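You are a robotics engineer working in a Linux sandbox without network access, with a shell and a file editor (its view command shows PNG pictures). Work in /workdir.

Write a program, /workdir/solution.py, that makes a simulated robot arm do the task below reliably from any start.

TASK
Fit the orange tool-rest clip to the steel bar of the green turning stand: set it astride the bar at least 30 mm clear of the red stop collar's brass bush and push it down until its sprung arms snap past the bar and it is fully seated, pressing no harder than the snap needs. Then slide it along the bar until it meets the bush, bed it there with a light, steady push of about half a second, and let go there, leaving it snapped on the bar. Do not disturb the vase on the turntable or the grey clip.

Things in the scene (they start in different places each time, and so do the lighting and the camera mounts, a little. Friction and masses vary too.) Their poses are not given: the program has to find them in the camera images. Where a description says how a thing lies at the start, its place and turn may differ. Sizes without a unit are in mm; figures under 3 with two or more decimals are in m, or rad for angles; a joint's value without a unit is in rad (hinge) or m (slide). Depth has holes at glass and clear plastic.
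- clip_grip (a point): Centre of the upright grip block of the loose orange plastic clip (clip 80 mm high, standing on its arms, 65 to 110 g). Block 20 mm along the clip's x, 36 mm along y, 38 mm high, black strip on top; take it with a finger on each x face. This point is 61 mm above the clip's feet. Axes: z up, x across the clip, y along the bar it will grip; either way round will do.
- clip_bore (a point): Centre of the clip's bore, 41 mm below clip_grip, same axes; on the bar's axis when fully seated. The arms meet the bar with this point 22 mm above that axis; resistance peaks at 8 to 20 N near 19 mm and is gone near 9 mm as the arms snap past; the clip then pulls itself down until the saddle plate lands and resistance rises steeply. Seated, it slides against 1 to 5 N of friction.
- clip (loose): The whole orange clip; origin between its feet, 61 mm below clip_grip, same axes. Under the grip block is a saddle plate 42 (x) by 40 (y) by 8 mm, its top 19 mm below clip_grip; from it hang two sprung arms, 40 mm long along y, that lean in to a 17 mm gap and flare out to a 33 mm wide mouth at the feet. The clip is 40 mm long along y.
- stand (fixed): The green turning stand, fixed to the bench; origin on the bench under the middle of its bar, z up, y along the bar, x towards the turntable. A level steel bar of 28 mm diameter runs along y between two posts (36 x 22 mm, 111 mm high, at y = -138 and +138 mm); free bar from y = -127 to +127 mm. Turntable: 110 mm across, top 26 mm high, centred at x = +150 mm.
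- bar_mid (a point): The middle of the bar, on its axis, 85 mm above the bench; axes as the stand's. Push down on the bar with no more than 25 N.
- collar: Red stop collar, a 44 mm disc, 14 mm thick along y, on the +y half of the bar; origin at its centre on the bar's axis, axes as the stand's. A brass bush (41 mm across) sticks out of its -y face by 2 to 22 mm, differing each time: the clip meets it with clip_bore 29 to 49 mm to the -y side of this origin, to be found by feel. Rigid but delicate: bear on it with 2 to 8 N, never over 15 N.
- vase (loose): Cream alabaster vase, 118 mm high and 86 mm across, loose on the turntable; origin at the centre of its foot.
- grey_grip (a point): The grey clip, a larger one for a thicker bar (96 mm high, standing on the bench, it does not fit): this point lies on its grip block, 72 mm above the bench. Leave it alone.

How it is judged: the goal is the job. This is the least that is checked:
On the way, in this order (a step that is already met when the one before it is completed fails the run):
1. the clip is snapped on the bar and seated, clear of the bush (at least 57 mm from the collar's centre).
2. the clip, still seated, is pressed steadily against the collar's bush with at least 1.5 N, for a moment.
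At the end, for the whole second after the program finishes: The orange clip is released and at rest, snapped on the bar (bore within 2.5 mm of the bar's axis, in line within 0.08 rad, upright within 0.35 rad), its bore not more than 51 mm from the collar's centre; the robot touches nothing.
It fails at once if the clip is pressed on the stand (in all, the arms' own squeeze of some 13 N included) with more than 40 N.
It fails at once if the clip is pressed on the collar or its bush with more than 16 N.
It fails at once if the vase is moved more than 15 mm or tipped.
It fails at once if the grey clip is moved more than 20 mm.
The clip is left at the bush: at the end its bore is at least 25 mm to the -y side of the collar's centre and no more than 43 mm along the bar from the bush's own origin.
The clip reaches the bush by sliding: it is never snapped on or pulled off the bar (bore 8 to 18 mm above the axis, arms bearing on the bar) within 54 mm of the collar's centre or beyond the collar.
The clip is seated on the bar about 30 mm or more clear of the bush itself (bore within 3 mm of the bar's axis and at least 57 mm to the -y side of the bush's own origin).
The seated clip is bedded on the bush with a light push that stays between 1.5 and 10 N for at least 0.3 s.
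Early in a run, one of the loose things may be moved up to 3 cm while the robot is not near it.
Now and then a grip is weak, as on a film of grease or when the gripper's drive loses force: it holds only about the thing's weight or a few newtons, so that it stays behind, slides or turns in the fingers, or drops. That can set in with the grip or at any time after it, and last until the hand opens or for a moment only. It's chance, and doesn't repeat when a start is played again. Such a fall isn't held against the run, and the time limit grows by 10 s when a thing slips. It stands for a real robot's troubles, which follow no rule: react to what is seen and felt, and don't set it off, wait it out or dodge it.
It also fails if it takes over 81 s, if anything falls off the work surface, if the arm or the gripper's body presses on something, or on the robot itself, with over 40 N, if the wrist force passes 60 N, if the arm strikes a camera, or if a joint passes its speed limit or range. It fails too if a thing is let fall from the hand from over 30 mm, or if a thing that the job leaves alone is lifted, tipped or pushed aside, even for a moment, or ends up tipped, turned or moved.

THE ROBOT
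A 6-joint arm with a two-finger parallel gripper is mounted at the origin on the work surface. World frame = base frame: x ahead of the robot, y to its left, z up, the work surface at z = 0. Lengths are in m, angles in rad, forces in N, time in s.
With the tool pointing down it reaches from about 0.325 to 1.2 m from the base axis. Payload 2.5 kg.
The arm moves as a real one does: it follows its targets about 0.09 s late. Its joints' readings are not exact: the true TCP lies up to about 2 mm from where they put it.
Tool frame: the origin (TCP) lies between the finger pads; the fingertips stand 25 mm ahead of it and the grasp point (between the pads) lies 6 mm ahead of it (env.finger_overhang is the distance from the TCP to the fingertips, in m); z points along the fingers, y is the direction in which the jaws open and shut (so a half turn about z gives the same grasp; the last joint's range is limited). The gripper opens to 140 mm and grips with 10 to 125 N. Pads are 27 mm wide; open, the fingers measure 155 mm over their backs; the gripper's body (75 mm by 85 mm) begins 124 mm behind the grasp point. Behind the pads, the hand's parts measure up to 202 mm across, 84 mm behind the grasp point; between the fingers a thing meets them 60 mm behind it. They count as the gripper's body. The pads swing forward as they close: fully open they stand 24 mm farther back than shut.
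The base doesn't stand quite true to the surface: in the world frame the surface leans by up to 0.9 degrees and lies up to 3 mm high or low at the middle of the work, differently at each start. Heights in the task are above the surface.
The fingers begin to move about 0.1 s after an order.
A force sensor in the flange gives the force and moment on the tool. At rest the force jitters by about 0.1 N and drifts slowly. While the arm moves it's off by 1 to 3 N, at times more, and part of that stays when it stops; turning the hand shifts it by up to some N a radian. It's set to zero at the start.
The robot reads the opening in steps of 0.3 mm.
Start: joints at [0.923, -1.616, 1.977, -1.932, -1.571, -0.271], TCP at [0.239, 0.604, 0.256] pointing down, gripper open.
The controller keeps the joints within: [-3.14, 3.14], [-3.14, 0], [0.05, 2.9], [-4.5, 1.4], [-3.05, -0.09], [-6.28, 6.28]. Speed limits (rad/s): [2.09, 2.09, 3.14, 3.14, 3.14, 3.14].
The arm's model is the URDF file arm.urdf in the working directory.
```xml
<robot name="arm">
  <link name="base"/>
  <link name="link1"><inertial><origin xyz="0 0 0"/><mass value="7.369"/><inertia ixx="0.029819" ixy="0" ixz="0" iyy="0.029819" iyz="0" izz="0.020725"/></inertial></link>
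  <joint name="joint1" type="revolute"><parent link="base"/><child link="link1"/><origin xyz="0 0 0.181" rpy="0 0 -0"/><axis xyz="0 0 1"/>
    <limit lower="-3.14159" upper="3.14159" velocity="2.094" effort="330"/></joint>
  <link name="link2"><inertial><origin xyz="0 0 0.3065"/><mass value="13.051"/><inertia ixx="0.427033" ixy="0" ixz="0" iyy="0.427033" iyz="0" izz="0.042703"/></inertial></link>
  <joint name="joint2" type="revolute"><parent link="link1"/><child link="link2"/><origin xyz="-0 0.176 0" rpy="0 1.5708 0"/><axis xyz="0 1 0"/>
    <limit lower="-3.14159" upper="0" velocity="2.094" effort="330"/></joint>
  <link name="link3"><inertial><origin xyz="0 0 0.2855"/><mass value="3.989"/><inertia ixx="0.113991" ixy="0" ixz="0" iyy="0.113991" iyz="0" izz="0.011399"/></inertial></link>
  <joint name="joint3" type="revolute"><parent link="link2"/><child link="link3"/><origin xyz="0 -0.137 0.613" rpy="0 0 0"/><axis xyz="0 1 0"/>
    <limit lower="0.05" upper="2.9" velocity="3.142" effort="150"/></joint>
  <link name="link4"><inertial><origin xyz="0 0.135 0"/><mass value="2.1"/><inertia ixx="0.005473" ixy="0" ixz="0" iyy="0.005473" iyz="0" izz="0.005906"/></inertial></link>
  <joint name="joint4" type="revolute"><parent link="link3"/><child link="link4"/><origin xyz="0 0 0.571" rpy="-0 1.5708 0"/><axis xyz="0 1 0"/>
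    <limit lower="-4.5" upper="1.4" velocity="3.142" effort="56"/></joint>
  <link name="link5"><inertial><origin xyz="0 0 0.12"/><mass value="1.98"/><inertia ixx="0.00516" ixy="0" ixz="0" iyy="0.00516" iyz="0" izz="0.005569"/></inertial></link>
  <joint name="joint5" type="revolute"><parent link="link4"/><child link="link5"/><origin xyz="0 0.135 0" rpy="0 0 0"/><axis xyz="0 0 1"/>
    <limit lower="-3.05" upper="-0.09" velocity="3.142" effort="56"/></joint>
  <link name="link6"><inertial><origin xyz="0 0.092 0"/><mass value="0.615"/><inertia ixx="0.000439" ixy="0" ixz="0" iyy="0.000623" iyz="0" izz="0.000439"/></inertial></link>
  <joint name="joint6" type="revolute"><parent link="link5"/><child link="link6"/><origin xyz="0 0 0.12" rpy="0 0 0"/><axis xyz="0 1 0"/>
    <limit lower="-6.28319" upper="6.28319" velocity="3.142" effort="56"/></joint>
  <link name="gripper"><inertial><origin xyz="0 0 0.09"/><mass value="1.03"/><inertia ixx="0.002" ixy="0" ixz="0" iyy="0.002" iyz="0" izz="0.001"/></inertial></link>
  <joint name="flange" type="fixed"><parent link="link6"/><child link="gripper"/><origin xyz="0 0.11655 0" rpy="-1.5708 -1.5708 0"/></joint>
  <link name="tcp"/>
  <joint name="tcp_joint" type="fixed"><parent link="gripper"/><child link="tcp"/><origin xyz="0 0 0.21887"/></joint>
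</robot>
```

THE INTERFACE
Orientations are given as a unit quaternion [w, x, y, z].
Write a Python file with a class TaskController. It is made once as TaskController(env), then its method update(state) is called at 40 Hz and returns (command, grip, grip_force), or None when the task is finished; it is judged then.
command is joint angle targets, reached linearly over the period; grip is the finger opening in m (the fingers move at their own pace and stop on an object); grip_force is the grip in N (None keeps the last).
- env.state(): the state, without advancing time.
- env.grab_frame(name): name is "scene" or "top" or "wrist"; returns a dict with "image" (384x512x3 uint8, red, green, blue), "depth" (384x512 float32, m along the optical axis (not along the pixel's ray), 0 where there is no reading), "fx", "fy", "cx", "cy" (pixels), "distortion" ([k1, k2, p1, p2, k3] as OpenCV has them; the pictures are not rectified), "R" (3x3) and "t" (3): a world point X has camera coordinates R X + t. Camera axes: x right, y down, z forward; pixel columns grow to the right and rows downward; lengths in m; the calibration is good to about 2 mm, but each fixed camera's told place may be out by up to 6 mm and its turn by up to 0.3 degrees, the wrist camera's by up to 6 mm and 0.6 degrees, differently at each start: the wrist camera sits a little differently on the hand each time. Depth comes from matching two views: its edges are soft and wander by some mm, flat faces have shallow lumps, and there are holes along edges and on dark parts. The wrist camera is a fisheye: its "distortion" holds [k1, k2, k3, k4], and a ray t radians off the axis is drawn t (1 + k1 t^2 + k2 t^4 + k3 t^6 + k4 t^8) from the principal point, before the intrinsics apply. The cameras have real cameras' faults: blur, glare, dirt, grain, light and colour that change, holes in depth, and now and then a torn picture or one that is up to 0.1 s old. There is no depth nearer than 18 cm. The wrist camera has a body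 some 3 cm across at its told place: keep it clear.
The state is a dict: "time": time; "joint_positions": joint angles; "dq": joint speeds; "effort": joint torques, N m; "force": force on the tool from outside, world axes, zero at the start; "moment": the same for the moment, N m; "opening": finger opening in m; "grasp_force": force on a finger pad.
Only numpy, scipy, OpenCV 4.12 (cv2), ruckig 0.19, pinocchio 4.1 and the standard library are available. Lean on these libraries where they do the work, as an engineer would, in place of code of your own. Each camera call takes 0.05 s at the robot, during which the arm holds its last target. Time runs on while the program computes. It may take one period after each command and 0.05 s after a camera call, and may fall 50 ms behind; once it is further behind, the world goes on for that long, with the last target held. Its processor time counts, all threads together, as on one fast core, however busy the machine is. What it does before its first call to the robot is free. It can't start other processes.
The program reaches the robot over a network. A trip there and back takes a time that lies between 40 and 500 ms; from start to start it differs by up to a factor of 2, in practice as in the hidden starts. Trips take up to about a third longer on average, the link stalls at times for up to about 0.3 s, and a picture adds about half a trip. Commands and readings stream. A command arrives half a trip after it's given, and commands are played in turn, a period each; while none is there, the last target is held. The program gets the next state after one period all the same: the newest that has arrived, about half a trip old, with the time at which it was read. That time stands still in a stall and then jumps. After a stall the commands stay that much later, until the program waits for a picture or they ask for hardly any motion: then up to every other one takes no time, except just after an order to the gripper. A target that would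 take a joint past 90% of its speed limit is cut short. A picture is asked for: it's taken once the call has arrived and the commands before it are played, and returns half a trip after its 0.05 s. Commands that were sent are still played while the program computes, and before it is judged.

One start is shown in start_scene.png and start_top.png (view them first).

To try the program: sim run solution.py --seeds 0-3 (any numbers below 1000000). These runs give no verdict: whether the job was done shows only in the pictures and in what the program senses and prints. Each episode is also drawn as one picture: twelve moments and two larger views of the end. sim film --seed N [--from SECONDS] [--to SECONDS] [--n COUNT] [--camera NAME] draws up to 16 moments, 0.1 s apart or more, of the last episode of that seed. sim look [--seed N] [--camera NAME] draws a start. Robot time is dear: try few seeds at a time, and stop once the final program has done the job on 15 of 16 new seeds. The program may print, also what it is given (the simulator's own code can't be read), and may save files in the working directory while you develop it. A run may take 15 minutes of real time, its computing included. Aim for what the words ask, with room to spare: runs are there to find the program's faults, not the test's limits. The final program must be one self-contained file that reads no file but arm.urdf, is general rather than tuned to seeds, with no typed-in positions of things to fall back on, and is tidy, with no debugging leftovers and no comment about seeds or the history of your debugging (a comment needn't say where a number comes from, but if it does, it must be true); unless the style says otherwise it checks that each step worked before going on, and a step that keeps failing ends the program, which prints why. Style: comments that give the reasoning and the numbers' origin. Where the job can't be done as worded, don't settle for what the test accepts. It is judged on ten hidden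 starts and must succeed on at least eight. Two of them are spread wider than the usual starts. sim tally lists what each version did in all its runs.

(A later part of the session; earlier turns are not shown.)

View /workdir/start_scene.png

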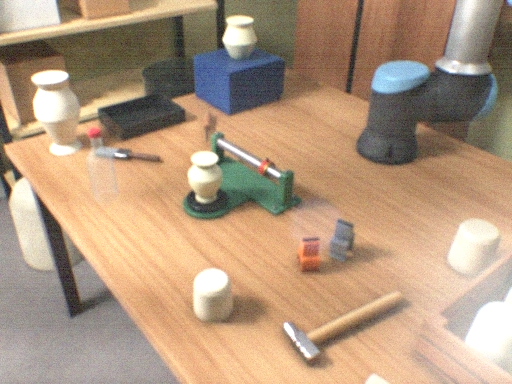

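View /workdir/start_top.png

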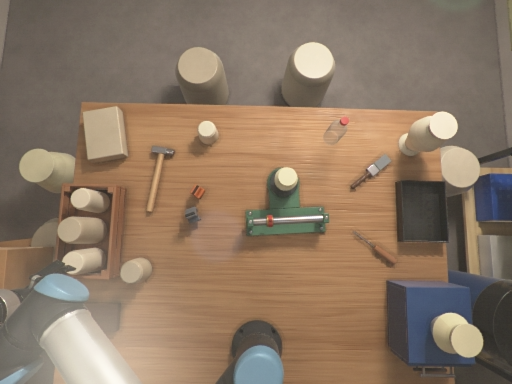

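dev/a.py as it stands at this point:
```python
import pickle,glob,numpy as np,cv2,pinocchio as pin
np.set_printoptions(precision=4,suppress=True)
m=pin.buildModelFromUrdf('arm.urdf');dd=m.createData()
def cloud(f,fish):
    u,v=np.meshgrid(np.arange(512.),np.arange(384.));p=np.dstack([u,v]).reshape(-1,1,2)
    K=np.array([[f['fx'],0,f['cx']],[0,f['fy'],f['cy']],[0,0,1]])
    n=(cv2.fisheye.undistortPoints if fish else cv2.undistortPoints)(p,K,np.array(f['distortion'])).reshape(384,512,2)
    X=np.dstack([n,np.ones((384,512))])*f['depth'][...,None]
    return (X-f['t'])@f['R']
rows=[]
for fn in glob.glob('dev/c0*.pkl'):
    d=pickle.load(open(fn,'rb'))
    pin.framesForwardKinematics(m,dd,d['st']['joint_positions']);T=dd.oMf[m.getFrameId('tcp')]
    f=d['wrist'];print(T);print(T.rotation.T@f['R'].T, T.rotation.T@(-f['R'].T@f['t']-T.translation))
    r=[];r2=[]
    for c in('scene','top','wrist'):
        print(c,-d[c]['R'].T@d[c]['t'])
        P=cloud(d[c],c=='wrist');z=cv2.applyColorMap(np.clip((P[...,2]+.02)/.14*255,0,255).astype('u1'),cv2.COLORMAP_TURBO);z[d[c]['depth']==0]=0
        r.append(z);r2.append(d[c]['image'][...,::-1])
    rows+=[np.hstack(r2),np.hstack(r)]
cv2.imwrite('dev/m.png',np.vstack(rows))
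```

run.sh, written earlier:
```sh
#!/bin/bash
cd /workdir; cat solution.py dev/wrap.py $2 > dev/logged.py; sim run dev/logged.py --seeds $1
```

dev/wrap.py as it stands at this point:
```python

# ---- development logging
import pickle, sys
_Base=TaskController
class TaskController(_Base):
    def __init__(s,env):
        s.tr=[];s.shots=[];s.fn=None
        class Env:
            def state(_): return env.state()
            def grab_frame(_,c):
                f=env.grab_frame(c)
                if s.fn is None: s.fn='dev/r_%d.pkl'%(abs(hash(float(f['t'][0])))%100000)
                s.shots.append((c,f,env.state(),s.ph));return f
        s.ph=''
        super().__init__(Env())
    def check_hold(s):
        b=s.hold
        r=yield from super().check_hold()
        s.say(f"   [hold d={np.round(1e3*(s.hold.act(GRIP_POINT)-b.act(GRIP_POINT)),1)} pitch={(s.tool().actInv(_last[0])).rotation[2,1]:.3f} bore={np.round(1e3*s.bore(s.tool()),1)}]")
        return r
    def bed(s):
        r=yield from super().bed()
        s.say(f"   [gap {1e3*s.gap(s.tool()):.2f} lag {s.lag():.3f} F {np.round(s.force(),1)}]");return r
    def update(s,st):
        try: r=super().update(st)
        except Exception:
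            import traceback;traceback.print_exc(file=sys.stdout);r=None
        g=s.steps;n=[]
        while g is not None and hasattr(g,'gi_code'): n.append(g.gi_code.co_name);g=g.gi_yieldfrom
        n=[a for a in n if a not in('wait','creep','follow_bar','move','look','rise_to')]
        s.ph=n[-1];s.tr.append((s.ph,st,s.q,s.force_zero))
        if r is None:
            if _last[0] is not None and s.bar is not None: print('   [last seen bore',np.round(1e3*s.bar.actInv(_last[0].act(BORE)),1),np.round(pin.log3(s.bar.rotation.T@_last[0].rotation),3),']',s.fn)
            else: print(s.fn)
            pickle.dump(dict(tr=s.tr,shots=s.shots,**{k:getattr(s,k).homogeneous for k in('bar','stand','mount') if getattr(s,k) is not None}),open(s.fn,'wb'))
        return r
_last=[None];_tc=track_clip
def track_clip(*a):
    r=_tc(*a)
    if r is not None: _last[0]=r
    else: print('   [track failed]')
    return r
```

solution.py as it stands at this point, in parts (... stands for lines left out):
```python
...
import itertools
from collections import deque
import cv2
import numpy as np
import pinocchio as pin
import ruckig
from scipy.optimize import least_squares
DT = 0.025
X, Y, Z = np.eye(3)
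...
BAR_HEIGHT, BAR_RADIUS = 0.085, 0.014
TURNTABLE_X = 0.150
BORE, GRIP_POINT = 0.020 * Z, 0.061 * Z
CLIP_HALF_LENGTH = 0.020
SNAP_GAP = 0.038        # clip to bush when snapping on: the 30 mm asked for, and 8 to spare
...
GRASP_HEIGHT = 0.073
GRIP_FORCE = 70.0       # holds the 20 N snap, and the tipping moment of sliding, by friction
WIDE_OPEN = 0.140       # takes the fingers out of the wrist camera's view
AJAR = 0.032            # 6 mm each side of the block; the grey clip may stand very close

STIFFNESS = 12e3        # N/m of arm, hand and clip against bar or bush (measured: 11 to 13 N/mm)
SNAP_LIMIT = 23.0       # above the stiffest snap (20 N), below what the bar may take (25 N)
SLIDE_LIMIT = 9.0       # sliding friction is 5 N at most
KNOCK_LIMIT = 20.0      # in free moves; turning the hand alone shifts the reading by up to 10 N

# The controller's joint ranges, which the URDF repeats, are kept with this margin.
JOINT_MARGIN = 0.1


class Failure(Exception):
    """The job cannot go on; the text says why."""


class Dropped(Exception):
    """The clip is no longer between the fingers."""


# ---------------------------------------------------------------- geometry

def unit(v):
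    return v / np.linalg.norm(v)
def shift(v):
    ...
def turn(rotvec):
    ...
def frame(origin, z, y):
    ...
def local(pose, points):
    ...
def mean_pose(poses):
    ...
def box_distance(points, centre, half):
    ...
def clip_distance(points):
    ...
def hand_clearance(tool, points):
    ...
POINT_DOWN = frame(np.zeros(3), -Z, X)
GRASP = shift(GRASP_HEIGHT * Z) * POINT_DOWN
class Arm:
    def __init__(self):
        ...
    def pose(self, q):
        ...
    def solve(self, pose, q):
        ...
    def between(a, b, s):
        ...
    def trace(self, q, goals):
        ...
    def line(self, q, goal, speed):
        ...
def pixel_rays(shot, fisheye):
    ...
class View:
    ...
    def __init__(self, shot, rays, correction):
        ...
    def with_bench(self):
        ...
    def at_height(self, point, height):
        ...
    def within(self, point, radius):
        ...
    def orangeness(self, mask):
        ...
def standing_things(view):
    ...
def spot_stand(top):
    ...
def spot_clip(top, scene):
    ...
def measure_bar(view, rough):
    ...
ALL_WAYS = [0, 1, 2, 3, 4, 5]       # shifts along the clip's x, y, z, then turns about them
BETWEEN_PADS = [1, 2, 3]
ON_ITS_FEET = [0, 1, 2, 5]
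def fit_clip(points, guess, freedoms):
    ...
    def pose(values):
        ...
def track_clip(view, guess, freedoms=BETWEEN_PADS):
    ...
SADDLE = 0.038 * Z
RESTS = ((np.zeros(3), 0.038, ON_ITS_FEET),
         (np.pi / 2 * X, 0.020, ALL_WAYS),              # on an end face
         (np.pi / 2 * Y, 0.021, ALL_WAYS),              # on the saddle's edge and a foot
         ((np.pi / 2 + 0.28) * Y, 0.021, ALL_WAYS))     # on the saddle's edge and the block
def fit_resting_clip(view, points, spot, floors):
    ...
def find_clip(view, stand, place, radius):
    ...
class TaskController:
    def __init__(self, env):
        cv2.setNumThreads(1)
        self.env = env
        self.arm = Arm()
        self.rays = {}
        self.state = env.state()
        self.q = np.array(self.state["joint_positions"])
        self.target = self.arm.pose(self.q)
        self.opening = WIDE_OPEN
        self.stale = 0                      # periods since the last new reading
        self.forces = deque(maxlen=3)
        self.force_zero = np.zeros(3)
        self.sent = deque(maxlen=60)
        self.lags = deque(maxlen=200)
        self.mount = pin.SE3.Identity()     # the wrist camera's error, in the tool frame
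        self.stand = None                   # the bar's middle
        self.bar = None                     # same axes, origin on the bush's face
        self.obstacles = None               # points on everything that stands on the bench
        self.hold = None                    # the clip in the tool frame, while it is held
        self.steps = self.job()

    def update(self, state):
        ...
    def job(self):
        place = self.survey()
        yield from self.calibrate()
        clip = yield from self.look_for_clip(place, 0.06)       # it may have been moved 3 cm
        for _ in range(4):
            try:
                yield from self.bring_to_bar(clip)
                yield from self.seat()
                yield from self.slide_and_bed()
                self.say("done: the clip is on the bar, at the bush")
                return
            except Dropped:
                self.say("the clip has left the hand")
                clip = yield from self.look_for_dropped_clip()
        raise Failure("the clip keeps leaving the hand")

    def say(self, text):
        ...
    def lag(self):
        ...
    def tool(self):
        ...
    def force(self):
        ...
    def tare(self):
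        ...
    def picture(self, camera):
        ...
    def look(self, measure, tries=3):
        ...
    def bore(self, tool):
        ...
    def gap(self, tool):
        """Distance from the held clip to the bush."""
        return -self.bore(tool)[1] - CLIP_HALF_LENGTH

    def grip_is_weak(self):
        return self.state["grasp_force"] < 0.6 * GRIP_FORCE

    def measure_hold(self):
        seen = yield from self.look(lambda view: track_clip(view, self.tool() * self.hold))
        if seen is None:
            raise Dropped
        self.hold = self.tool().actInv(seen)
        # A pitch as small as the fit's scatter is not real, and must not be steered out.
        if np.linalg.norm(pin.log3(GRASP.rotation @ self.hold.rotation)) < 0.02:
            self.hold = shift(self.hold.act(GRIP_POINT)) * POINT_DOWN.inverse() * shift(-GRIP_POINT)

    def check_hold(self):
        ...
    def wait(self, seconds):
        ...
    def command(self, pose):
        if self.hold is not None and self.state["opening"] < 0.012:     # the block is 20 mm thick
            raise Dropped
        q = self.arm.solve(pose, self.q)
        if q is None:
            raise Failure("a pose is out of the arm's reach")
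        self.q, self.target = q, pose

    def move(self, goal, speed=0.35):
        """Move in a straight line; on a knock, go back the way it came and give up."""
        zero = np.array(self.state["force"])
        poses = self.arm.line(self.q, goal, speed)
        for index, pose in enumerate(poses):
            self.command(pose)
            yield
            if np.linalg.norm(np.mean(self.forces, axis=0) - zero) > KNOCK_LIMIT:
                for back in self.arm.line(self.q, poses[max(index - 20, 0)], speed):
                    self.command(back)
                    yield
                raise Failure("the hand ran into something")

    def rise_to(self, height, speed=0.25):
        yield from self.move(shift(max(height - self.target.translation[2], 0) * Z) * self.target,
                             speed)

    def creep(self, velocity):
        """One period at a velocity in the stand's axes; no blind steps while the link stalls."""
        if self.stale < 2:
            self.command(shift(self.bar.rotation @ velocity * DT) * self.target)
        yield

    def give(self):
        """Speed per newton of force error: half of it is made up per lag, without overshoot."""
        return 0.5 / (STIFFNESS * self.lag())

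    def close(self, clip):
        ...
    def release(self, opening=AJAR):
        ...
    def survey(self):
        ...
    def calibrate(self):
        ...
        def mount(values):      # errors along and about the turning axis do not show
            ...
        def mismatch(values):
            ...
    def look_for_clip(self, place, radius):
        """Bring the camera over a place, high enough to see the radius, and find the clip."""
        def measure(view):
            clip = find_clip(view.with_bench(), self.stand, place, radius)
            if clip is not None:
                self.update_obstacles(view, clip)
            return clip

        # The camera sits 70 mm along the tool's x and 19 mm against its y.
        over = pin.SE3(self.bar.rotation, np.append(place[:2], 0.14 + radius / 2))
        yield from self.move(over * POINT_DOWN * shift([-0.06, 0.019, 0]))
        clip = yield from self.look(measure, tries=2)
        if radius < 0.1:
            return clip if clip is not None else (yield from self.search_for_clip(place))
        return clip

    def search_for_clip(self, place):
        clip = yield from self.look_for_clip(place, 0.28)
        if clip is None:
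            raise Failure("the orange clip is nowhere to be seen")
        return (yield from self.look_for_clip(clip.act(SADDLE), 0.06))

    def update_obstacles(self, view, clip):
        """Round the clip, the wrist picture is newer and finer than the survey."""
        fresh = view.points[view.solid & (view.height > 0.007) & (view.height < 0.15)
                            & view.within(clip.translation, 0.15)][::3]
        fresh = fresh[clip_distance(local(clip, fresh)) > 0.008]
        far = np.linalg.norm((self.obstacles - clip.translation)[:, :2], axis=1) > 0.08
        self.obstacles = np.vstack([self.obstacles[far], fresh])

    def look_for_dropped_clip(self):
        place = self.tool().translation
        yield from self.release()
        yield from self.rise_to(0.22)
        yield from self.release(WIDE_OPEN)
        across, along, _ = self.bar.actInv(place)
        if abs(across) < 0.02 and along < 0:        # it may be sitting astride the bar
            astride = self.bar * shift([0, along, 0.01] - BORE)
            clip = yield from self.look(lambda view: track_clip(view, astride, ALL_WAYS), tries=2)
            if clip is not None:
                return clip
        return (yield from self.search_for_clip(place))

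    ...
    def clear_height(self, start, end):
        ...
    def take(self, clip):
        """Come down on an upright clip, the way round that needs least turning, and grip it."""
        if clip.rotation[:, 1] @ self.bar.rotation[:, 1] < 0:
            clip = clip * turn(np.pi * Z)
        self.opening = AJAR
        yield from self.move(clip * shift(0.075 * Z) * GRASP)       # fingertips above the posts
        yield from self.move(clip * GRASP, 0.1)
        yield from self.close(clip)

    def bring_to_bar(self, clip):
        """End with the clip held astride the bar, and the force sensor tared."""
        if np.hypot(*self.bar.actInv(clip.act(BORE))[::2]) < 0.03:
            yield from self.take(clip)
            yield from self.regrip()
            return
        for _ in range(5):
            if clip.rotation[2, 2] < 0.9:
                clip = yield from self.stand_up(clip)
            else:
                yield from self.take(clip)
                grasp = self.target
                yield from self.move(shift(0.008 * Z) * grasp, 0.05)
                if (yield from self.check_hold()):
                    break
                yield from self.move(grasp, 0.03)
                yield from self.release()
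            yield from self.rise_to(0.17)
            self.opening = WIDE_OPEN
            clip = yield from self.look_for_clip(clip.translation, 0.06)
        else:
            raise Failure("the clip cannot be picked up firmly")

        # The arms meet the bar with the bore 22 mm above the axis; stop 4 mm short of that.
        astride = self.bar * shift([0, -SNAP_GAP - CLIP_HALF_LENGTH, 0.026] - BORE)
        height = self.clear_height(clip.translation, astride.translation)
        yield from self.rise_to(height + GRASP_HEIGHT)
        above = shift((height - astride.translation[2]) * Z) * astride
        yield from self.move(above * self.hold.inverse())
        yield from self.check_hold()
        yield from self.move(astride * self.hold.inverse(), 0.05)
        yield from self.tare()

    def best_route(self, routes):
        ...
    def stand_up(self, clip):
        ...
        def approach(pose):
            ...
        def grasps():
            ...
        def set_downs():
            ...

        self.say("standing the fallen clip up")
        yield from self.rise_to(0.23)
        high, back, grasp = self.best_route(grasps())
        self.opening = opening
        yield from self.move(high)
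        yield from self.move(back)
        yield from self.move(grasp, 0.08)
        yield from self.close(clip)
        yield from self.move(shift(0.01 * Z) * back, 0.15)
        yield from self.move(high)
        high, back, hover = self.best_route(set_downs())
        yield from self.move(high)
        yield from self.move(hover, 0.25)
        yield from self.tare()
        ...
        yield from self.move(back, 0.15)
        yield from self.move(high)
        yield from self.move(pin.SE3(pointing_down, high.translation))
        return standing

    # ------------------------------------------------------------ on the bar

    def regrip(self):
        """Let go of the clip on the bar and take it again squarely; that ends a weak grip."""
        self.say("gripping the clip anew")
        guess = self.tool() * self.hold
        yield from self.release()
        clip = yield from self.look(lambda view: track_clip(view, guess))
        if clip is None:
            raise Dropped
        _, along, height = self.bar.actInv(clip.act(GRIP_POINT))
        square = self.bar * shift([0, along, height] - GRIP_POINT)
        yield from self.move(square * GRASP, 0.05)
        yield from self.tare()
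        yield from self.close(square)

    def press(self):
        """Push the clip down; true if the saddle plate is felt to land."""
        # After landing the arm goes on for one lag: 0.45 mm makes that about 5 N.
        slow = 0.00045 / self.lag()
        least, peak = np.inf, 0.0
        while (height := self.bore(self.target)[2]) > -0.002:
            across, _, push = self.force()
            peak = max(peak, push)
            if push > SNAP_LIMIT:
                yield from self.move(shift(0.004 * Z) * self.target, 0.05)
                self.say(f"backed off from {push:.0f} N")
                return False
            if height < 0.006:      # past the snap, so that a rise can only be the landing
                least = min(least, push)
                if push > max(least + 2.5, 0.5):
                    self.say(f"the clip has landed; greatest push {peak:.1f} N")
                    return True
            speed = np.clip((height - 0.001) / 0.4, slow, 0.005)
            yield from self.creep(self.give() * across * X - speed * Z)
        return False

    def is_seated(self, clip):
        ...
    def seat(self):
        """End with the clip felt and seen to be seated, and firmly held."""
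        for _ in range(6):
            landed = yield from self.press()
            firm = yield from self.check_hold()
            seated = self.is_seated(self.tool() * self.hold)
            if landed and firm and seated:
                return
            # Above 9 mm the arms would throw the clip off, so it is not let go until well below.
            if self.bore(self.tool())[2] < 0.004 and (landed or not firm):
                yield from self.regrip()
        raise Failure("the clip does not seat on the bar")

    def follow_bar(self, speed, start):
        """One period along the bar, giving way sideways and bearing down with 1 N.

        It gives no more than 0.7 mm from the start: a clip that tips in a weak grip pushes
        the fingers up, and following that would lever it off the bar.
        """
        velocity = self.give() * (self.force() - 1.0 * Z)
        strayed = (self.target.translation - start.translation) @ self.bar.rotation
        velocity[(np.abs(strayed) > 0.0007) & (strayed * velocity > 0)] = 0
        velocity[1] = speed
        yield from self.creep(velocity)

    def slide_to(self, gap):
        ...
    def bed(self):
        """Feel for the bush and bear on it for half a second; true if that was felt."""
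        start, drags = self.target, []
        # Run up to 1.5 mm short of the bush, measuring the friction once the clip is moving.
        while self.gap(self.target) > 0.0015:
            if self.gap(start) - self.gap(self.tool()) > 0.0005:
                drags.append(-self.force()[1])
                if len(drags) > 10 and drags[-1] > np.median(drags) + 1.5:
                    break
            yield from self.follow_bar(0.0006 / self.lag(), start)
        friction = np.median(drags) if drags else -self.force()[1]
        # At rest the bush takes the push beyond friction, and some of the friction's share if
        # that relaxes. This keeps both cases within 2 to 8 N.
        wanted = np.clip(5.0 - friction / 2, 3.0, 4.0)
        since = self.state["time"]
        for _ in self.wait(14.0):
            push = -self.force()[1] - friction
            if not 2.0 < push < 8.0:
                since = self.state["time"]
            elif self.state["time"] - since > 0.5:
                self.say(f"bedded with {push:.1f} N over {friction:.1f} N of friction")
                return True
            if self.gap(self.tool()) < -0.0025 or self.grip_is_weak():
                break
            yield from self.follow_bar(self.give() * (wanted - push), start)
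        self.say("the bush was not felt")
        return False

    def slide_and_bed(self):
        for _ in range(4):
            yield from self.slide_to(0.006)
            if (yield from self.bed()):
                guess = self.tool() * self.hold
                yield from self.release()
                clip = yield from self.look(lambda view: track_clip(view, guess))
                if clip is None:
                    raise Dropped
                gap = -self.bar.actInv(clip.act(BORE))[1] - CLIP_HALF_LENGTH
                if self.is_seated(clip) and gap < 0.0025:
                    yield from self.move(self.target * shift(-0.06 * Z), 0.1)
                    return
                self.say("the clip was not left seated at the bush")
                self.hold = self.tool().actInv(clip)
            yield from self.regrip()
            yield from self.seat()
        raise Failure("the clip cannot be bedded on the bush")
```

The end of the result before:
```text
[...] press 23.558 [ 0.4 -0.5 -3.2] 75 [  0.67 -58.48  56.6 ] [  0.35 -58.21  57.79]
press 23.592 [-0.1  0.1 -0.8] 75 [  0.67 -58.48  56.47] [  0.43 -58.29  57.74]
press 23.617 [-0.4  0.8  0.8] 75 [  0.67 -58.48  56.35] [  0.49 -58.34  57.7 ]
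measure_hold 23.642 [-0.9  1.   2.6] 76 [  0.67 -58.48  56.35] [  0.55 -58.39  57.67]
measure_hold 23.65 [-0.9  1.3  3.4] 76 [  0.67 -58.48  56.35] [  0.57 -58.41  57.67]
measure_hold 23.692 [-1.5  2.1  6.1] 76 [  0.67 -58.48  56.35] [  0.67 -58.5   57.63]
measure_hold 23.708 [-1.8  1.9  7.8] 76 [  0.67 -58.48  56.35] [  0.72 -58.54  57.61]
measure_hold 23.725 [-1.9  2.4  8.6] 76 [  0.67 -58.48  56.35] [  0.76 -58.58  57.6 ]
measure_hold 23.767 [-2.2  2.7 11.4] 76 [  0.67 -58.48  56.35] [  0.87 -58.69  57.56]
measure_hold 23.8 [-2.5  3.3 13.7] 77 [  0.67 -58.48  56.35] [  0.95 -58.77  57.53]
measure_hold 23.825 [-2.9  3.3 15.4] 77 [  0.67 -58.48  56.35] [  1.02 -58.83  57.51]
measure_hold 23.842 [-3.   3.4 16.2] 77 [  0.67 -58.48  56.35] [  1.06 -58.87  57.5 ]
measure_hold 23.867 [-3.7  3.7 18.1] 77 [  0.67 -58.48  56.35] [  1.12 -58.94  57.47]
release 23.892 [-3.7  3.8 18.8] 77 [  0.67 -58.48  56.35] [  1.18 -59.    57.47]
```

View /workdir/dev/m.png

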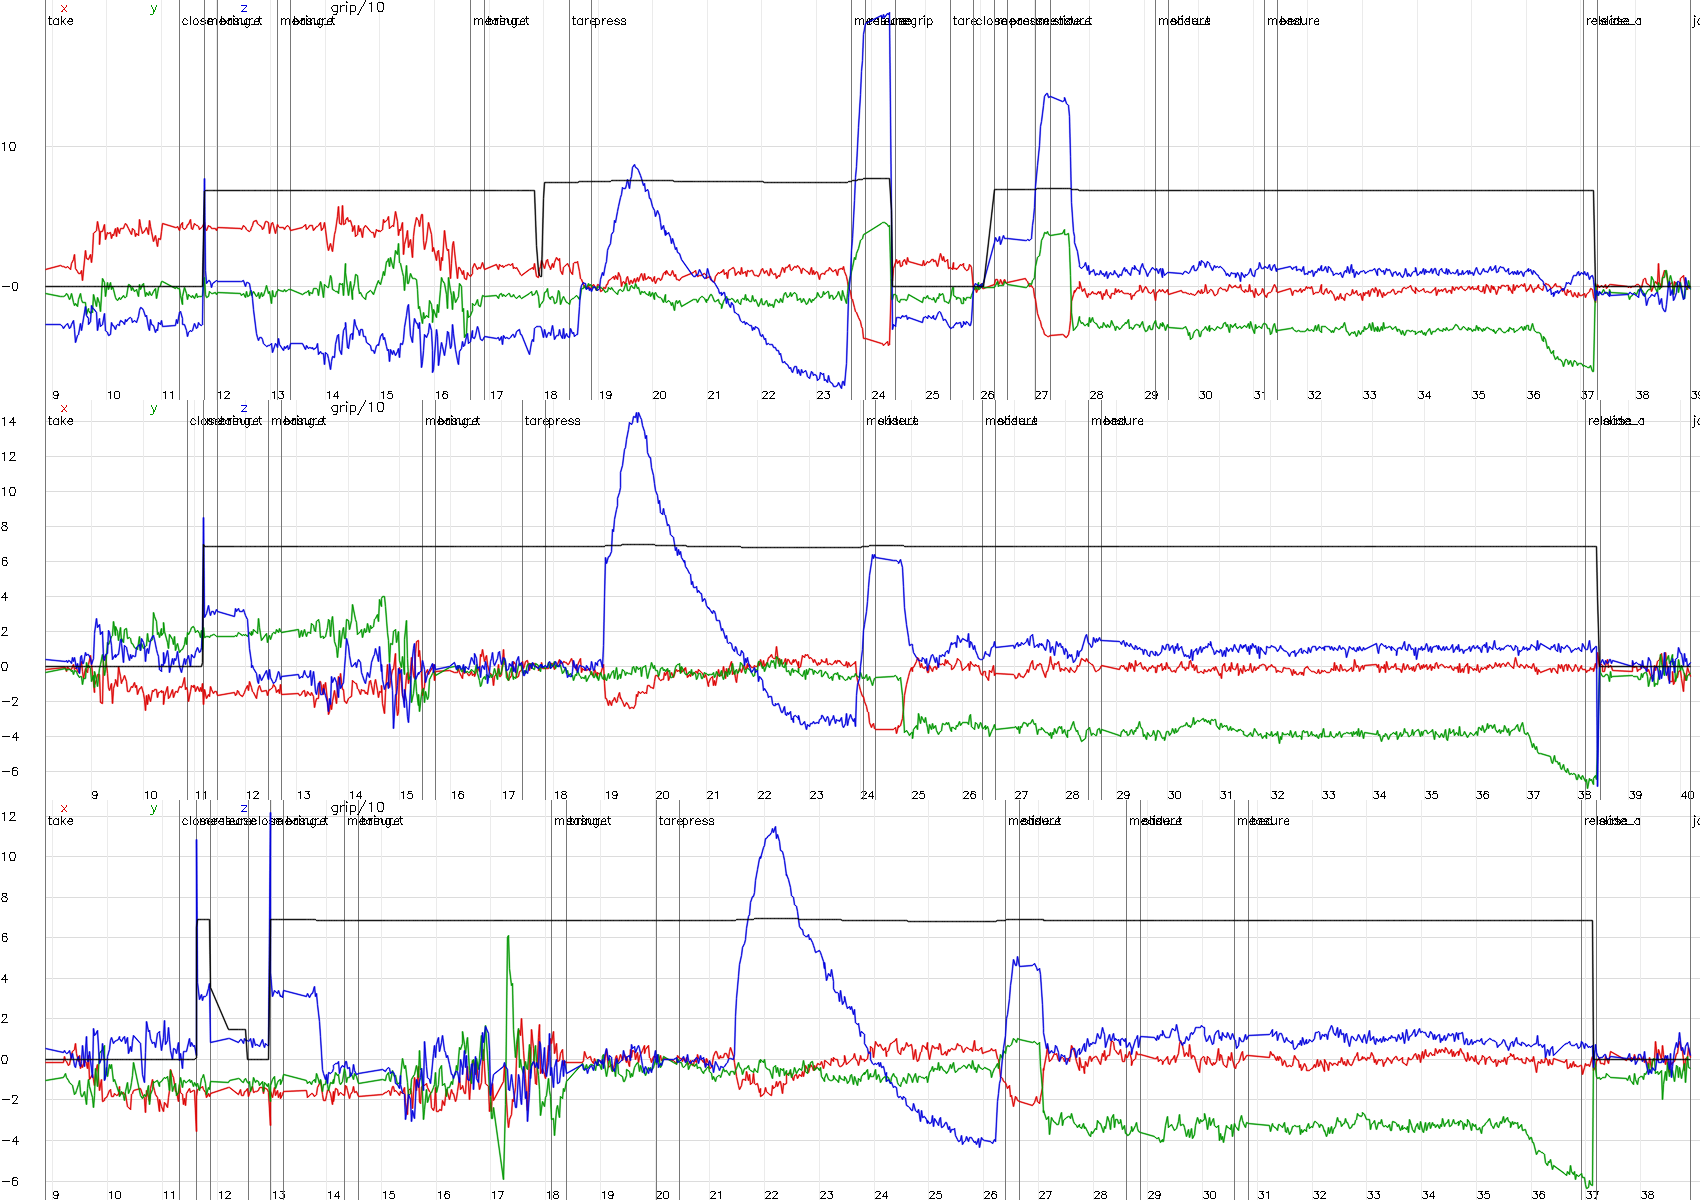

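```bash
cd /workdir; python3 - <<'E'
s=open('solution.py').read()
def rep(a,b):
    global s
    assert s.count(a)==1,a
    s=s.replace(a,b)
def block(start,end,new):
    global s
    a=s.index(start);b=s.index(end,a) if end else len(s);s=s[:a]+new+s[b:]
rep('KNOCK_LIMIT = 20.0      # in free moves; turning the hand alone shifts the reading by up to 10 N','KNOCK_LIMIT = 8.0       # in slow approaches, where the sensor is out by about 3 N')
rep('''class Dropped(Exception):
    """The clip is no longer between the fingers."""''','''class Astray(Exception):
    """The clip is not where it should be and has to be found again; the text says why."""''')
rep('''20 mm thick
            raise Dropped''','''20 mm thick
            raise Astray("the fingers have shut on nothing")''')
s=s.replace('raise Dropped','raise Astray("the clip is not seen between the fingers")')
rep('''            except Dropped:
                self.say("the clip has left the hand")
                clip = yield from self.look_for_dropped_clip()
        raise Failure("the clip keeps leaving the hand")''','''            except Astray as reason:
                self.say(reason)
                clip = yield from self.find_clip_again()
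        raise Failure("the clip keeps going astray")''')
rep('''self.look_for_clip(place, 0.06)       # it may have been moved 3 cm''','''self.locate_clip(place)''')
block('    def move(self','    def creep','''    def move(self, goal, speed=0.35):
        for pose in self.arm.line(self.q, goal, speed):
            self.command(pose)
            yield

    def approach(self, goal, speed):
        """Move slowly in among things, and go back on a knock. Fast moves cannot be guarded
        like this, since a stall of the link jolts the sensor as much."""
        start, zero = self.target, np.mean(self.forces, axis=0)
        for _ in self.move(goal, speed):
            yield
            if np.linalg.norm(self.target.translation - start.translation) < speed * self.lag() / 2:
                zero = np.mean(self.forces, axis=0)     # these readings are of the move before
            elif np.linalg.norm(np.mean(self.forces, axis=0) - zero) > KNOCK_LIMIT:
                yield from self.move(start, 0.1)
                return False
        return True

    def rise_to(self, height):
        if height > self.target.translation[2] + 0.001:
            yield from self.move(shift((height - self.target.translation[2]) * Z) * self.target, 0.25)

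''')
rep('''"""Move slowly in among things, and go back on a knock. Fast moves cannot be guarded
        like this, since a stall of the link jolts the sensor as much."""''','''"""Move slowly in among things; false if a knock made it go back. Fast moves cannot be
        guarded like this, since a stall of the link jolts the sensor as much."""''')
block('        clip = yield from self.look(measure, tries=2)','    def update_obstacles','''        return (yield from self.look(measure, tries=2))

    def locate_clip(self, place, is_near=True):
        """The clip's pose from close by, after a wide look if it is not at the place."""
        self.opening = WIDE_OPEN
        for _ in range(3):
            if is_near:
                clip = yield from self.look_for_clip(place, 0.06)   # it may have been moved 3 cm
                if clip is not None:
                    return clip
            clip = yield from self.look_for_clip(place, 0.28)
            is_near = clip is not None
            if is_near:
                place = clip.act(SADDLE)
            else:       # the hand hides what lies behind it
                place = place - 0.12 * self.bar.rotation[:, 1]
        raise Failure("the wrist camera does not find the orange clip")

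''')
rep('def look_for_dropped_clip','def find_clip_again')
rep('''        return (yield from self.search_for_clip(place))
''','''        return (yield from self.locate_clip(place, is_near=False))
''')
rep('''        yield from self.move(clip * GRASP, 0.1)
''','''        if not (yield from self.approach(clip * GRASP, 0.08)):
            raise Astray("the fingers met something on the way to the clip")
''')
rep('''        yield from self.move(grasp, 0.08)
''','''        if not (yield from self.approach(grasp, 0.06)):
            raise Astray("the fingers met something on the way to the clip")
''')
rep('''            self.opening = WIDE_OPEN
            clip = yield from self.look_for_clip(clip.translation, 0.06)
''','''            clip = yield from self.locate_clip(clip.translation)
''')
rep('''        yield from self.move(astride * self.hold.inverse(), 0.05)
        yield from self.tare()
''','''        for _ in range(4):      # a clip that slips on the way down would spoil the tare
            arrived = yield from self.approach(astride * self.hold.inverse(), 0.05)
            yield from self.check_hold()
            offset = pin.log6(astride.actInv(self.tool() * self.hold))
            if arrived and np.linalg.norm(offset.linear) < 0.002:
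                break
        yield from self.tare()
''')
rep('''            if height < 0.006:      # past the snap, so that a rise can only be the landing
                least = min(least, push)
                if push > max(least + 2.5, 0.5):
                    self.say(f"the clip has landed; greatest push {peak:.1f} N")
                    return True
            speed = np.clip((height - 0.001) / 0.4, slow, 0.005)
''','''            # Past the snap a rise can only be the landing; near the seat, where the clip
            # pulls itself down, so can any resistance at all.
            if height < 0.008:
                least = min(least, push)
                if push > 0.5 and (push > least + 2.5 or height < 0.003):
                    self.say(f"landing felt; greatest push until then {peak:.1f} N")
                    return True
            # In a weak grip the clip may run ahead and land anywhere in the last 9 mm.
            speed = np.clip((height - 0.007) / 0.4, slow, 0.005)
''')
block('        for _ in range(6):\n            landed','    def follow_bar','''        firm = True
        for _ in range(6):
            landed = yield from self.press()
            firm = (yield from self.check_hold()) and firm
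            if landed and firm and self.is_seated(self.tool() * self.hold):
                return
            # Above 9 mm the arms would throw the clip off, so it is not let go until well below.
            if self.bore(self.tool())[2] < 0.004 and (landed or not firm):
                yield from self.regrip()
                firm = True
        raise Failure("the clip does not seat on the bar")

''')
rep('np.clip(5.0 - friction / 2, 3.0, 4.0)','np.clip(7.8 - friction, 3.0, 4.5)')
rep('''            elif self.state["time"] - since > 0.5:
''','''            elif self.state["time"] - since > 0.45:     # it lasts until the fingers open
''')
block('    def slide_and_bed',None,'''    def slide_and_bed(self):
        """End with the clip bedded on the bush and let go."""
        for _ in range(4):
            yield from self.slide_to(0.006)
            if (yield from self.bed()):
                held = self.tool() * self.hold
                clip = yield from self.let_go()
                # Had the clip slipped, the push that was felt need not have been the bush's.
                if self.is_seated(clip) and np.linalg.norm(clip.act(BORE) - held.act(BORE)) < 0.0013:
                    return
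                self.say("the clip was not left seated at the bush")
                yield from self.regrip(clip)
            else:
                yield from self.regrip()
            yield from self.seat()
        raise Failure("the clip cannot be bedded on the bush")

    def withdraw(self):
        """Lift the hand clear and see that the clip stays upright at the bush."""
        yield from self.move(self.target * shift(-0.06 * Z), 0.1)
        bedded = self.bar * shift(-CLIP_HALF_LENGTH * Y - BORE)

        def measure(view):
            clip = track_clip(view, bedded, ALL_WAYS)
            stays = (clip is not None and clip.rotation[2, 2] > np.cos(0.25)
                     and np.linalg.norm(clip.act(BORE) - bedded.act(BORE)) < 0.004)
            return clip if stays else None

        if (yield from self.look(measure)) is None:
            raise Failure("the clip was bedded, but is not seen upright at the bush afterwards")
''')
rep('''                yield from self.slide_and_bed()
''','''                yield from self.slide_and_bed()
                yield from self.withdraw()
''')
block('    def regrip(self)','        _, along, height','''    def let_go(self):
        """Open the fingers and return where the clip then is."""
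        guess = self.tool() * self.hold
        yield from self.release()
        return (yield from self.see_between_fingers(guess))

    def regrip(self, clip=None):
        """Let go of the clip on the bar, which ends a weak grip, and take it again squarely.
        If it has been let go already, clip is its pose."""
        self.say("gripping the clip anew")
        if clip is None:
            clip = yield from self.let_go()
''')
block('    def measure_hold','        self.hold = self.tool().actInv(seen)','''    def see_between_fingers(self, guess):
        clip = yield from self.look(lambda view: track_clip(view, self.tool() * guess))
        if clip is None:
            raise Astray("the clip is not seen between the fingers")
        return clip

    def measure_hold(self):
        seen = yield from self.see_between_fingers(self.hold)
''')
rep('''    def see_between_fingers(self, guess):
''','''    def see_between_fingers(self, guess):
        """The clip's pose in the world, from a guess at it in the tool frame."""
''')
rep('''        guess = self.tool() * self.hold
        yield from self.release()
        return''','''        guess = self.hold
        yield from self.release()
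        return''')
open('solution.py','w').write(s)

w=open('dev/wrap.py').read()
w=w.replace("        if r is None:\n            if _last","        if r is None:\n            s.env.grab_frame('scene')\n            if _last").replace("'rise_to')","'rise_to','approach','see_between_fingers')")
open('dev/wrap.py','w').write(w)
E
cat > dev/drop.py <<'E'

_B2=TaskController
class TaskController(_B2):
    n=None
    def update(s,st):
        r=super().update(st)
        if r is None: return r
        if s.n is None and s.hold is not None and s.target.translation[2]>.11:
            s.n=-(int(s.fn[6:-4])%70)
        if s.n is not None:
            s.n+=1
            if s.n==1: s.say('   [injected drop]')
            if 0<s.n<9: return r[0],0.024,r[2]
        return r
_fc=find_clip
def find_clip(v,st,pl,rad):
    r=_fc(v,st,pl,rad);print('   [find',rad,r and (np.round(st.actInv(r.act(SADDLE))*1e3),np.round(r.rotation[2],2)),']');return r
E
dev/run.sh 20-23 dev/drop.py
```

```text
seed 20: ran (23.99 s, 3.12 s of it while the program computed)
  peaks (forces smoothed over 0.04 s; joint_speed as a share of its limit): {'wrist_N': 4.14, 'joint_speed': 0.64}
  printed:
       [find 0.06 (array([230., 209., -47.]), array([-0.01,  0.  ,  1.  ])) ]
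     12.6 s     [hold d=[ 0.1 -0.  -0. ] pitch=-0.004 bore=[229.5 141.8 -57.6]]
     14.0 s     [injected drop]
     14.5 s  the fingers have shut on nothing
       [find 0.28 (array([144., 106., -65.]), array([-0.96,  0.  , -0.27])) ]
       [find 0.06 (array([167., 109., -65.]), array([-0.95,  0.03, -0.31])) ]
     20.1 s  standing the fallen clip up
     22.4 s  stopping: there is no room for the hand to stand the fallen clip up
       [last seen bore [229.6 142.  -57.6] [ 0.005 -0.003 -0.608] ] dev/r_21320.pkl
seed 21: ran (23.56 s, 1.37 s of it while the program computed)
  peaks (forces smoothed over 0.04 s; joint_speed as a share of its limit): {'wrist_N': 4.47, 'joint_speed': 0.64}
  printed:
       [find 0.06 (array([-78., 186., -47.]), array([-0.  ,  0.02,  1.  ])) ]
     13.3 s     [hold d=[ 0.  -0.  -0.1] pitch=-0.002 bore=[-77.5 156.6 -56.9]]
     14.9 s     [injected drop]
     15.4 s  the fingers have shut on nothing
       [find 0.28 (array([-123.,   54.,  -65.]), array([-0.01,  1.  , -0.04])) ]
       [find 0.06 (array([-123.,   56.,  -65.]), array([ 0.01,  1.  , -0.04])) ]
     20.4 s  standing the fallen clip up
     21.9 s  stopping: there is no room for the hand to stand the fallen clip up
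       [last seen bore [-77.5 156.7 -56.9] [ 0.003 -0.002 -0.83 ] ] dev/r_59616.pkl
seed 22: ran (56.88 s, 0.8 s of it while the program computed)
  peaks (forces smoothed over 0.04 s; joint_speed as a share of its limit): {'wrist_N': 10.59, 'joint_speed': 0.64}
  printed:
       [find 0.06 (array([131., 206., -47.]), array([-0.  ,  0.01,  1.  ])) ]
     13.7 s     [hold d=[-0.3  0.  -0.1] pitch=-0.003 bore=[131.4 154.4 -57.4]]
     14.8 s     [injected drop]
     15.4 s  the fingers have shut on nothing
       [find 0.28 (array([130., 205., -46.]), array([-0.  ,  0.01,  1.  ])) ]
       [find 0.06 (array([130., 206., -47.]), array([-0.  ,  0.01,  1.  ])) ]
     24.9 s     [hold d=[ 0.4 -0.  -0. ] pitch=-0.001 bore=[130.  153.7 -57.5]]
     28.0 s     [hold d=[-0.2  0.   0. ] pitch=-0.007 bore=[ -0.4 -58.4  71.9]]
     30.1 s     [hold d=[ 0.  -0.  -0.1] pitch=-0.000 bore=[ -0.1 -57.9  26. ]]
     40.2 s  landing felt; greatest push until then 11.7 N
     40.8 s     [hold d=[0.1 0.  0. ] pitch=0.006 bore=[  0.3 -57.8  -0.8]]
     43.2 s     [hold d=[-0.3 -0.   0.2] pitch=-0.002 bore=[  0.3 -41.4  -0.9]]
     45.2 s     [hold d=[ 0.  -0.  -0.2] pitch=-0.004 bore=[  0.3 -26.2  -0.6]]
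     52.3 s  bedded with 3.0 N over 2.1 N of friction
     52.3 s     [gap -0.45 lag 0.300 F [-0.3 -5.1  0.3]]
     55.1 s  done: the clip is on the bar, at the bush
       [last seen bore [  0.2 -19.5  -0.4] [ 0.004 -0.003  0.006] ] dev/r_47280.pkl
seed 23: ran (50.52 s, 0.82 s of it while the program computed)
  peaks (forces smoothed over 0.04 s; joint_speed as a share of its limit): {'wrist_N': 10.89, 'joint_speed': 0.64}
  printed:
       [find 0.06 (array([-228.,  395.,  -46.]), array([-0.01,  0.01,  1.  ])) ]
     13.2 s     [hold d=[ 0.1  0.  -0.1] pitch=-0.002 bore=[-228.4  329.2  -55.9]]
     13.9 s     [injected drop]
     14.4 s  the fingers have shut on nothing
       [find 0.28 (array([-226.,  391.,  -46.]), array([-0.01,  0.01,  1.  ])) ]
       [find 0.06 (array([-227.,  391.,  -46.]), array([-0.01,  0.01,  1.  ])) ]
     23.0 s     [hold d=[-0.1  0.  -0. ] pitch=0.002 bore=[-227.1  325.8  -56. ]]
     26.4 s     [hold d=[0.1 0.  0. ] pitch=0.002 bore=[  0.2 -58.2  60.3]]
     28.2 s     [hold d=[-0.2 -0.  -0.1] pitch=0.005 bore=[ -0.1 -58.2  26. ]]
     36.4 s  landing felt; greatest push until then 12.0 N
     36.8 s     [hold d=[0.3 0.  0. ] pitch=0.005 bore=[  0.1 -58.    0.2]]
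     39.2 s     [hold d=[-0.2 -0.   0.1] pitch=-0.000 bore=[ -0.  -41.4   0.2]]
     41.4 s     [hold d=[-0.1 -0.  -0.2] pitch=0.006 bore=[ -0.1 -26.3   0.5]]
     46.4 s  bedded with 3.3 N over 2.5 N of friction
     46.4 s     [gap -0.02 lag 0.225 F [-0.6 -5.8  0.9]]
     48.8 s  done: the clip is on the bar, at the bush
       [last seen bore [ -0.9 -19.9   0.3] [0.01  0.006 0.015] ] dev/r_69664.pkl
seed 20 drawn, picture: /workdir/pics/film_26_20.png
seed 21 drawn, picture: /workdir/pics/film_26_21.png
seed 22 drawn, picture: /workdir/pics/film_26_22.png
seed 23 drawn, picture: /workdir/pics/film_26_23.png
4 run
```

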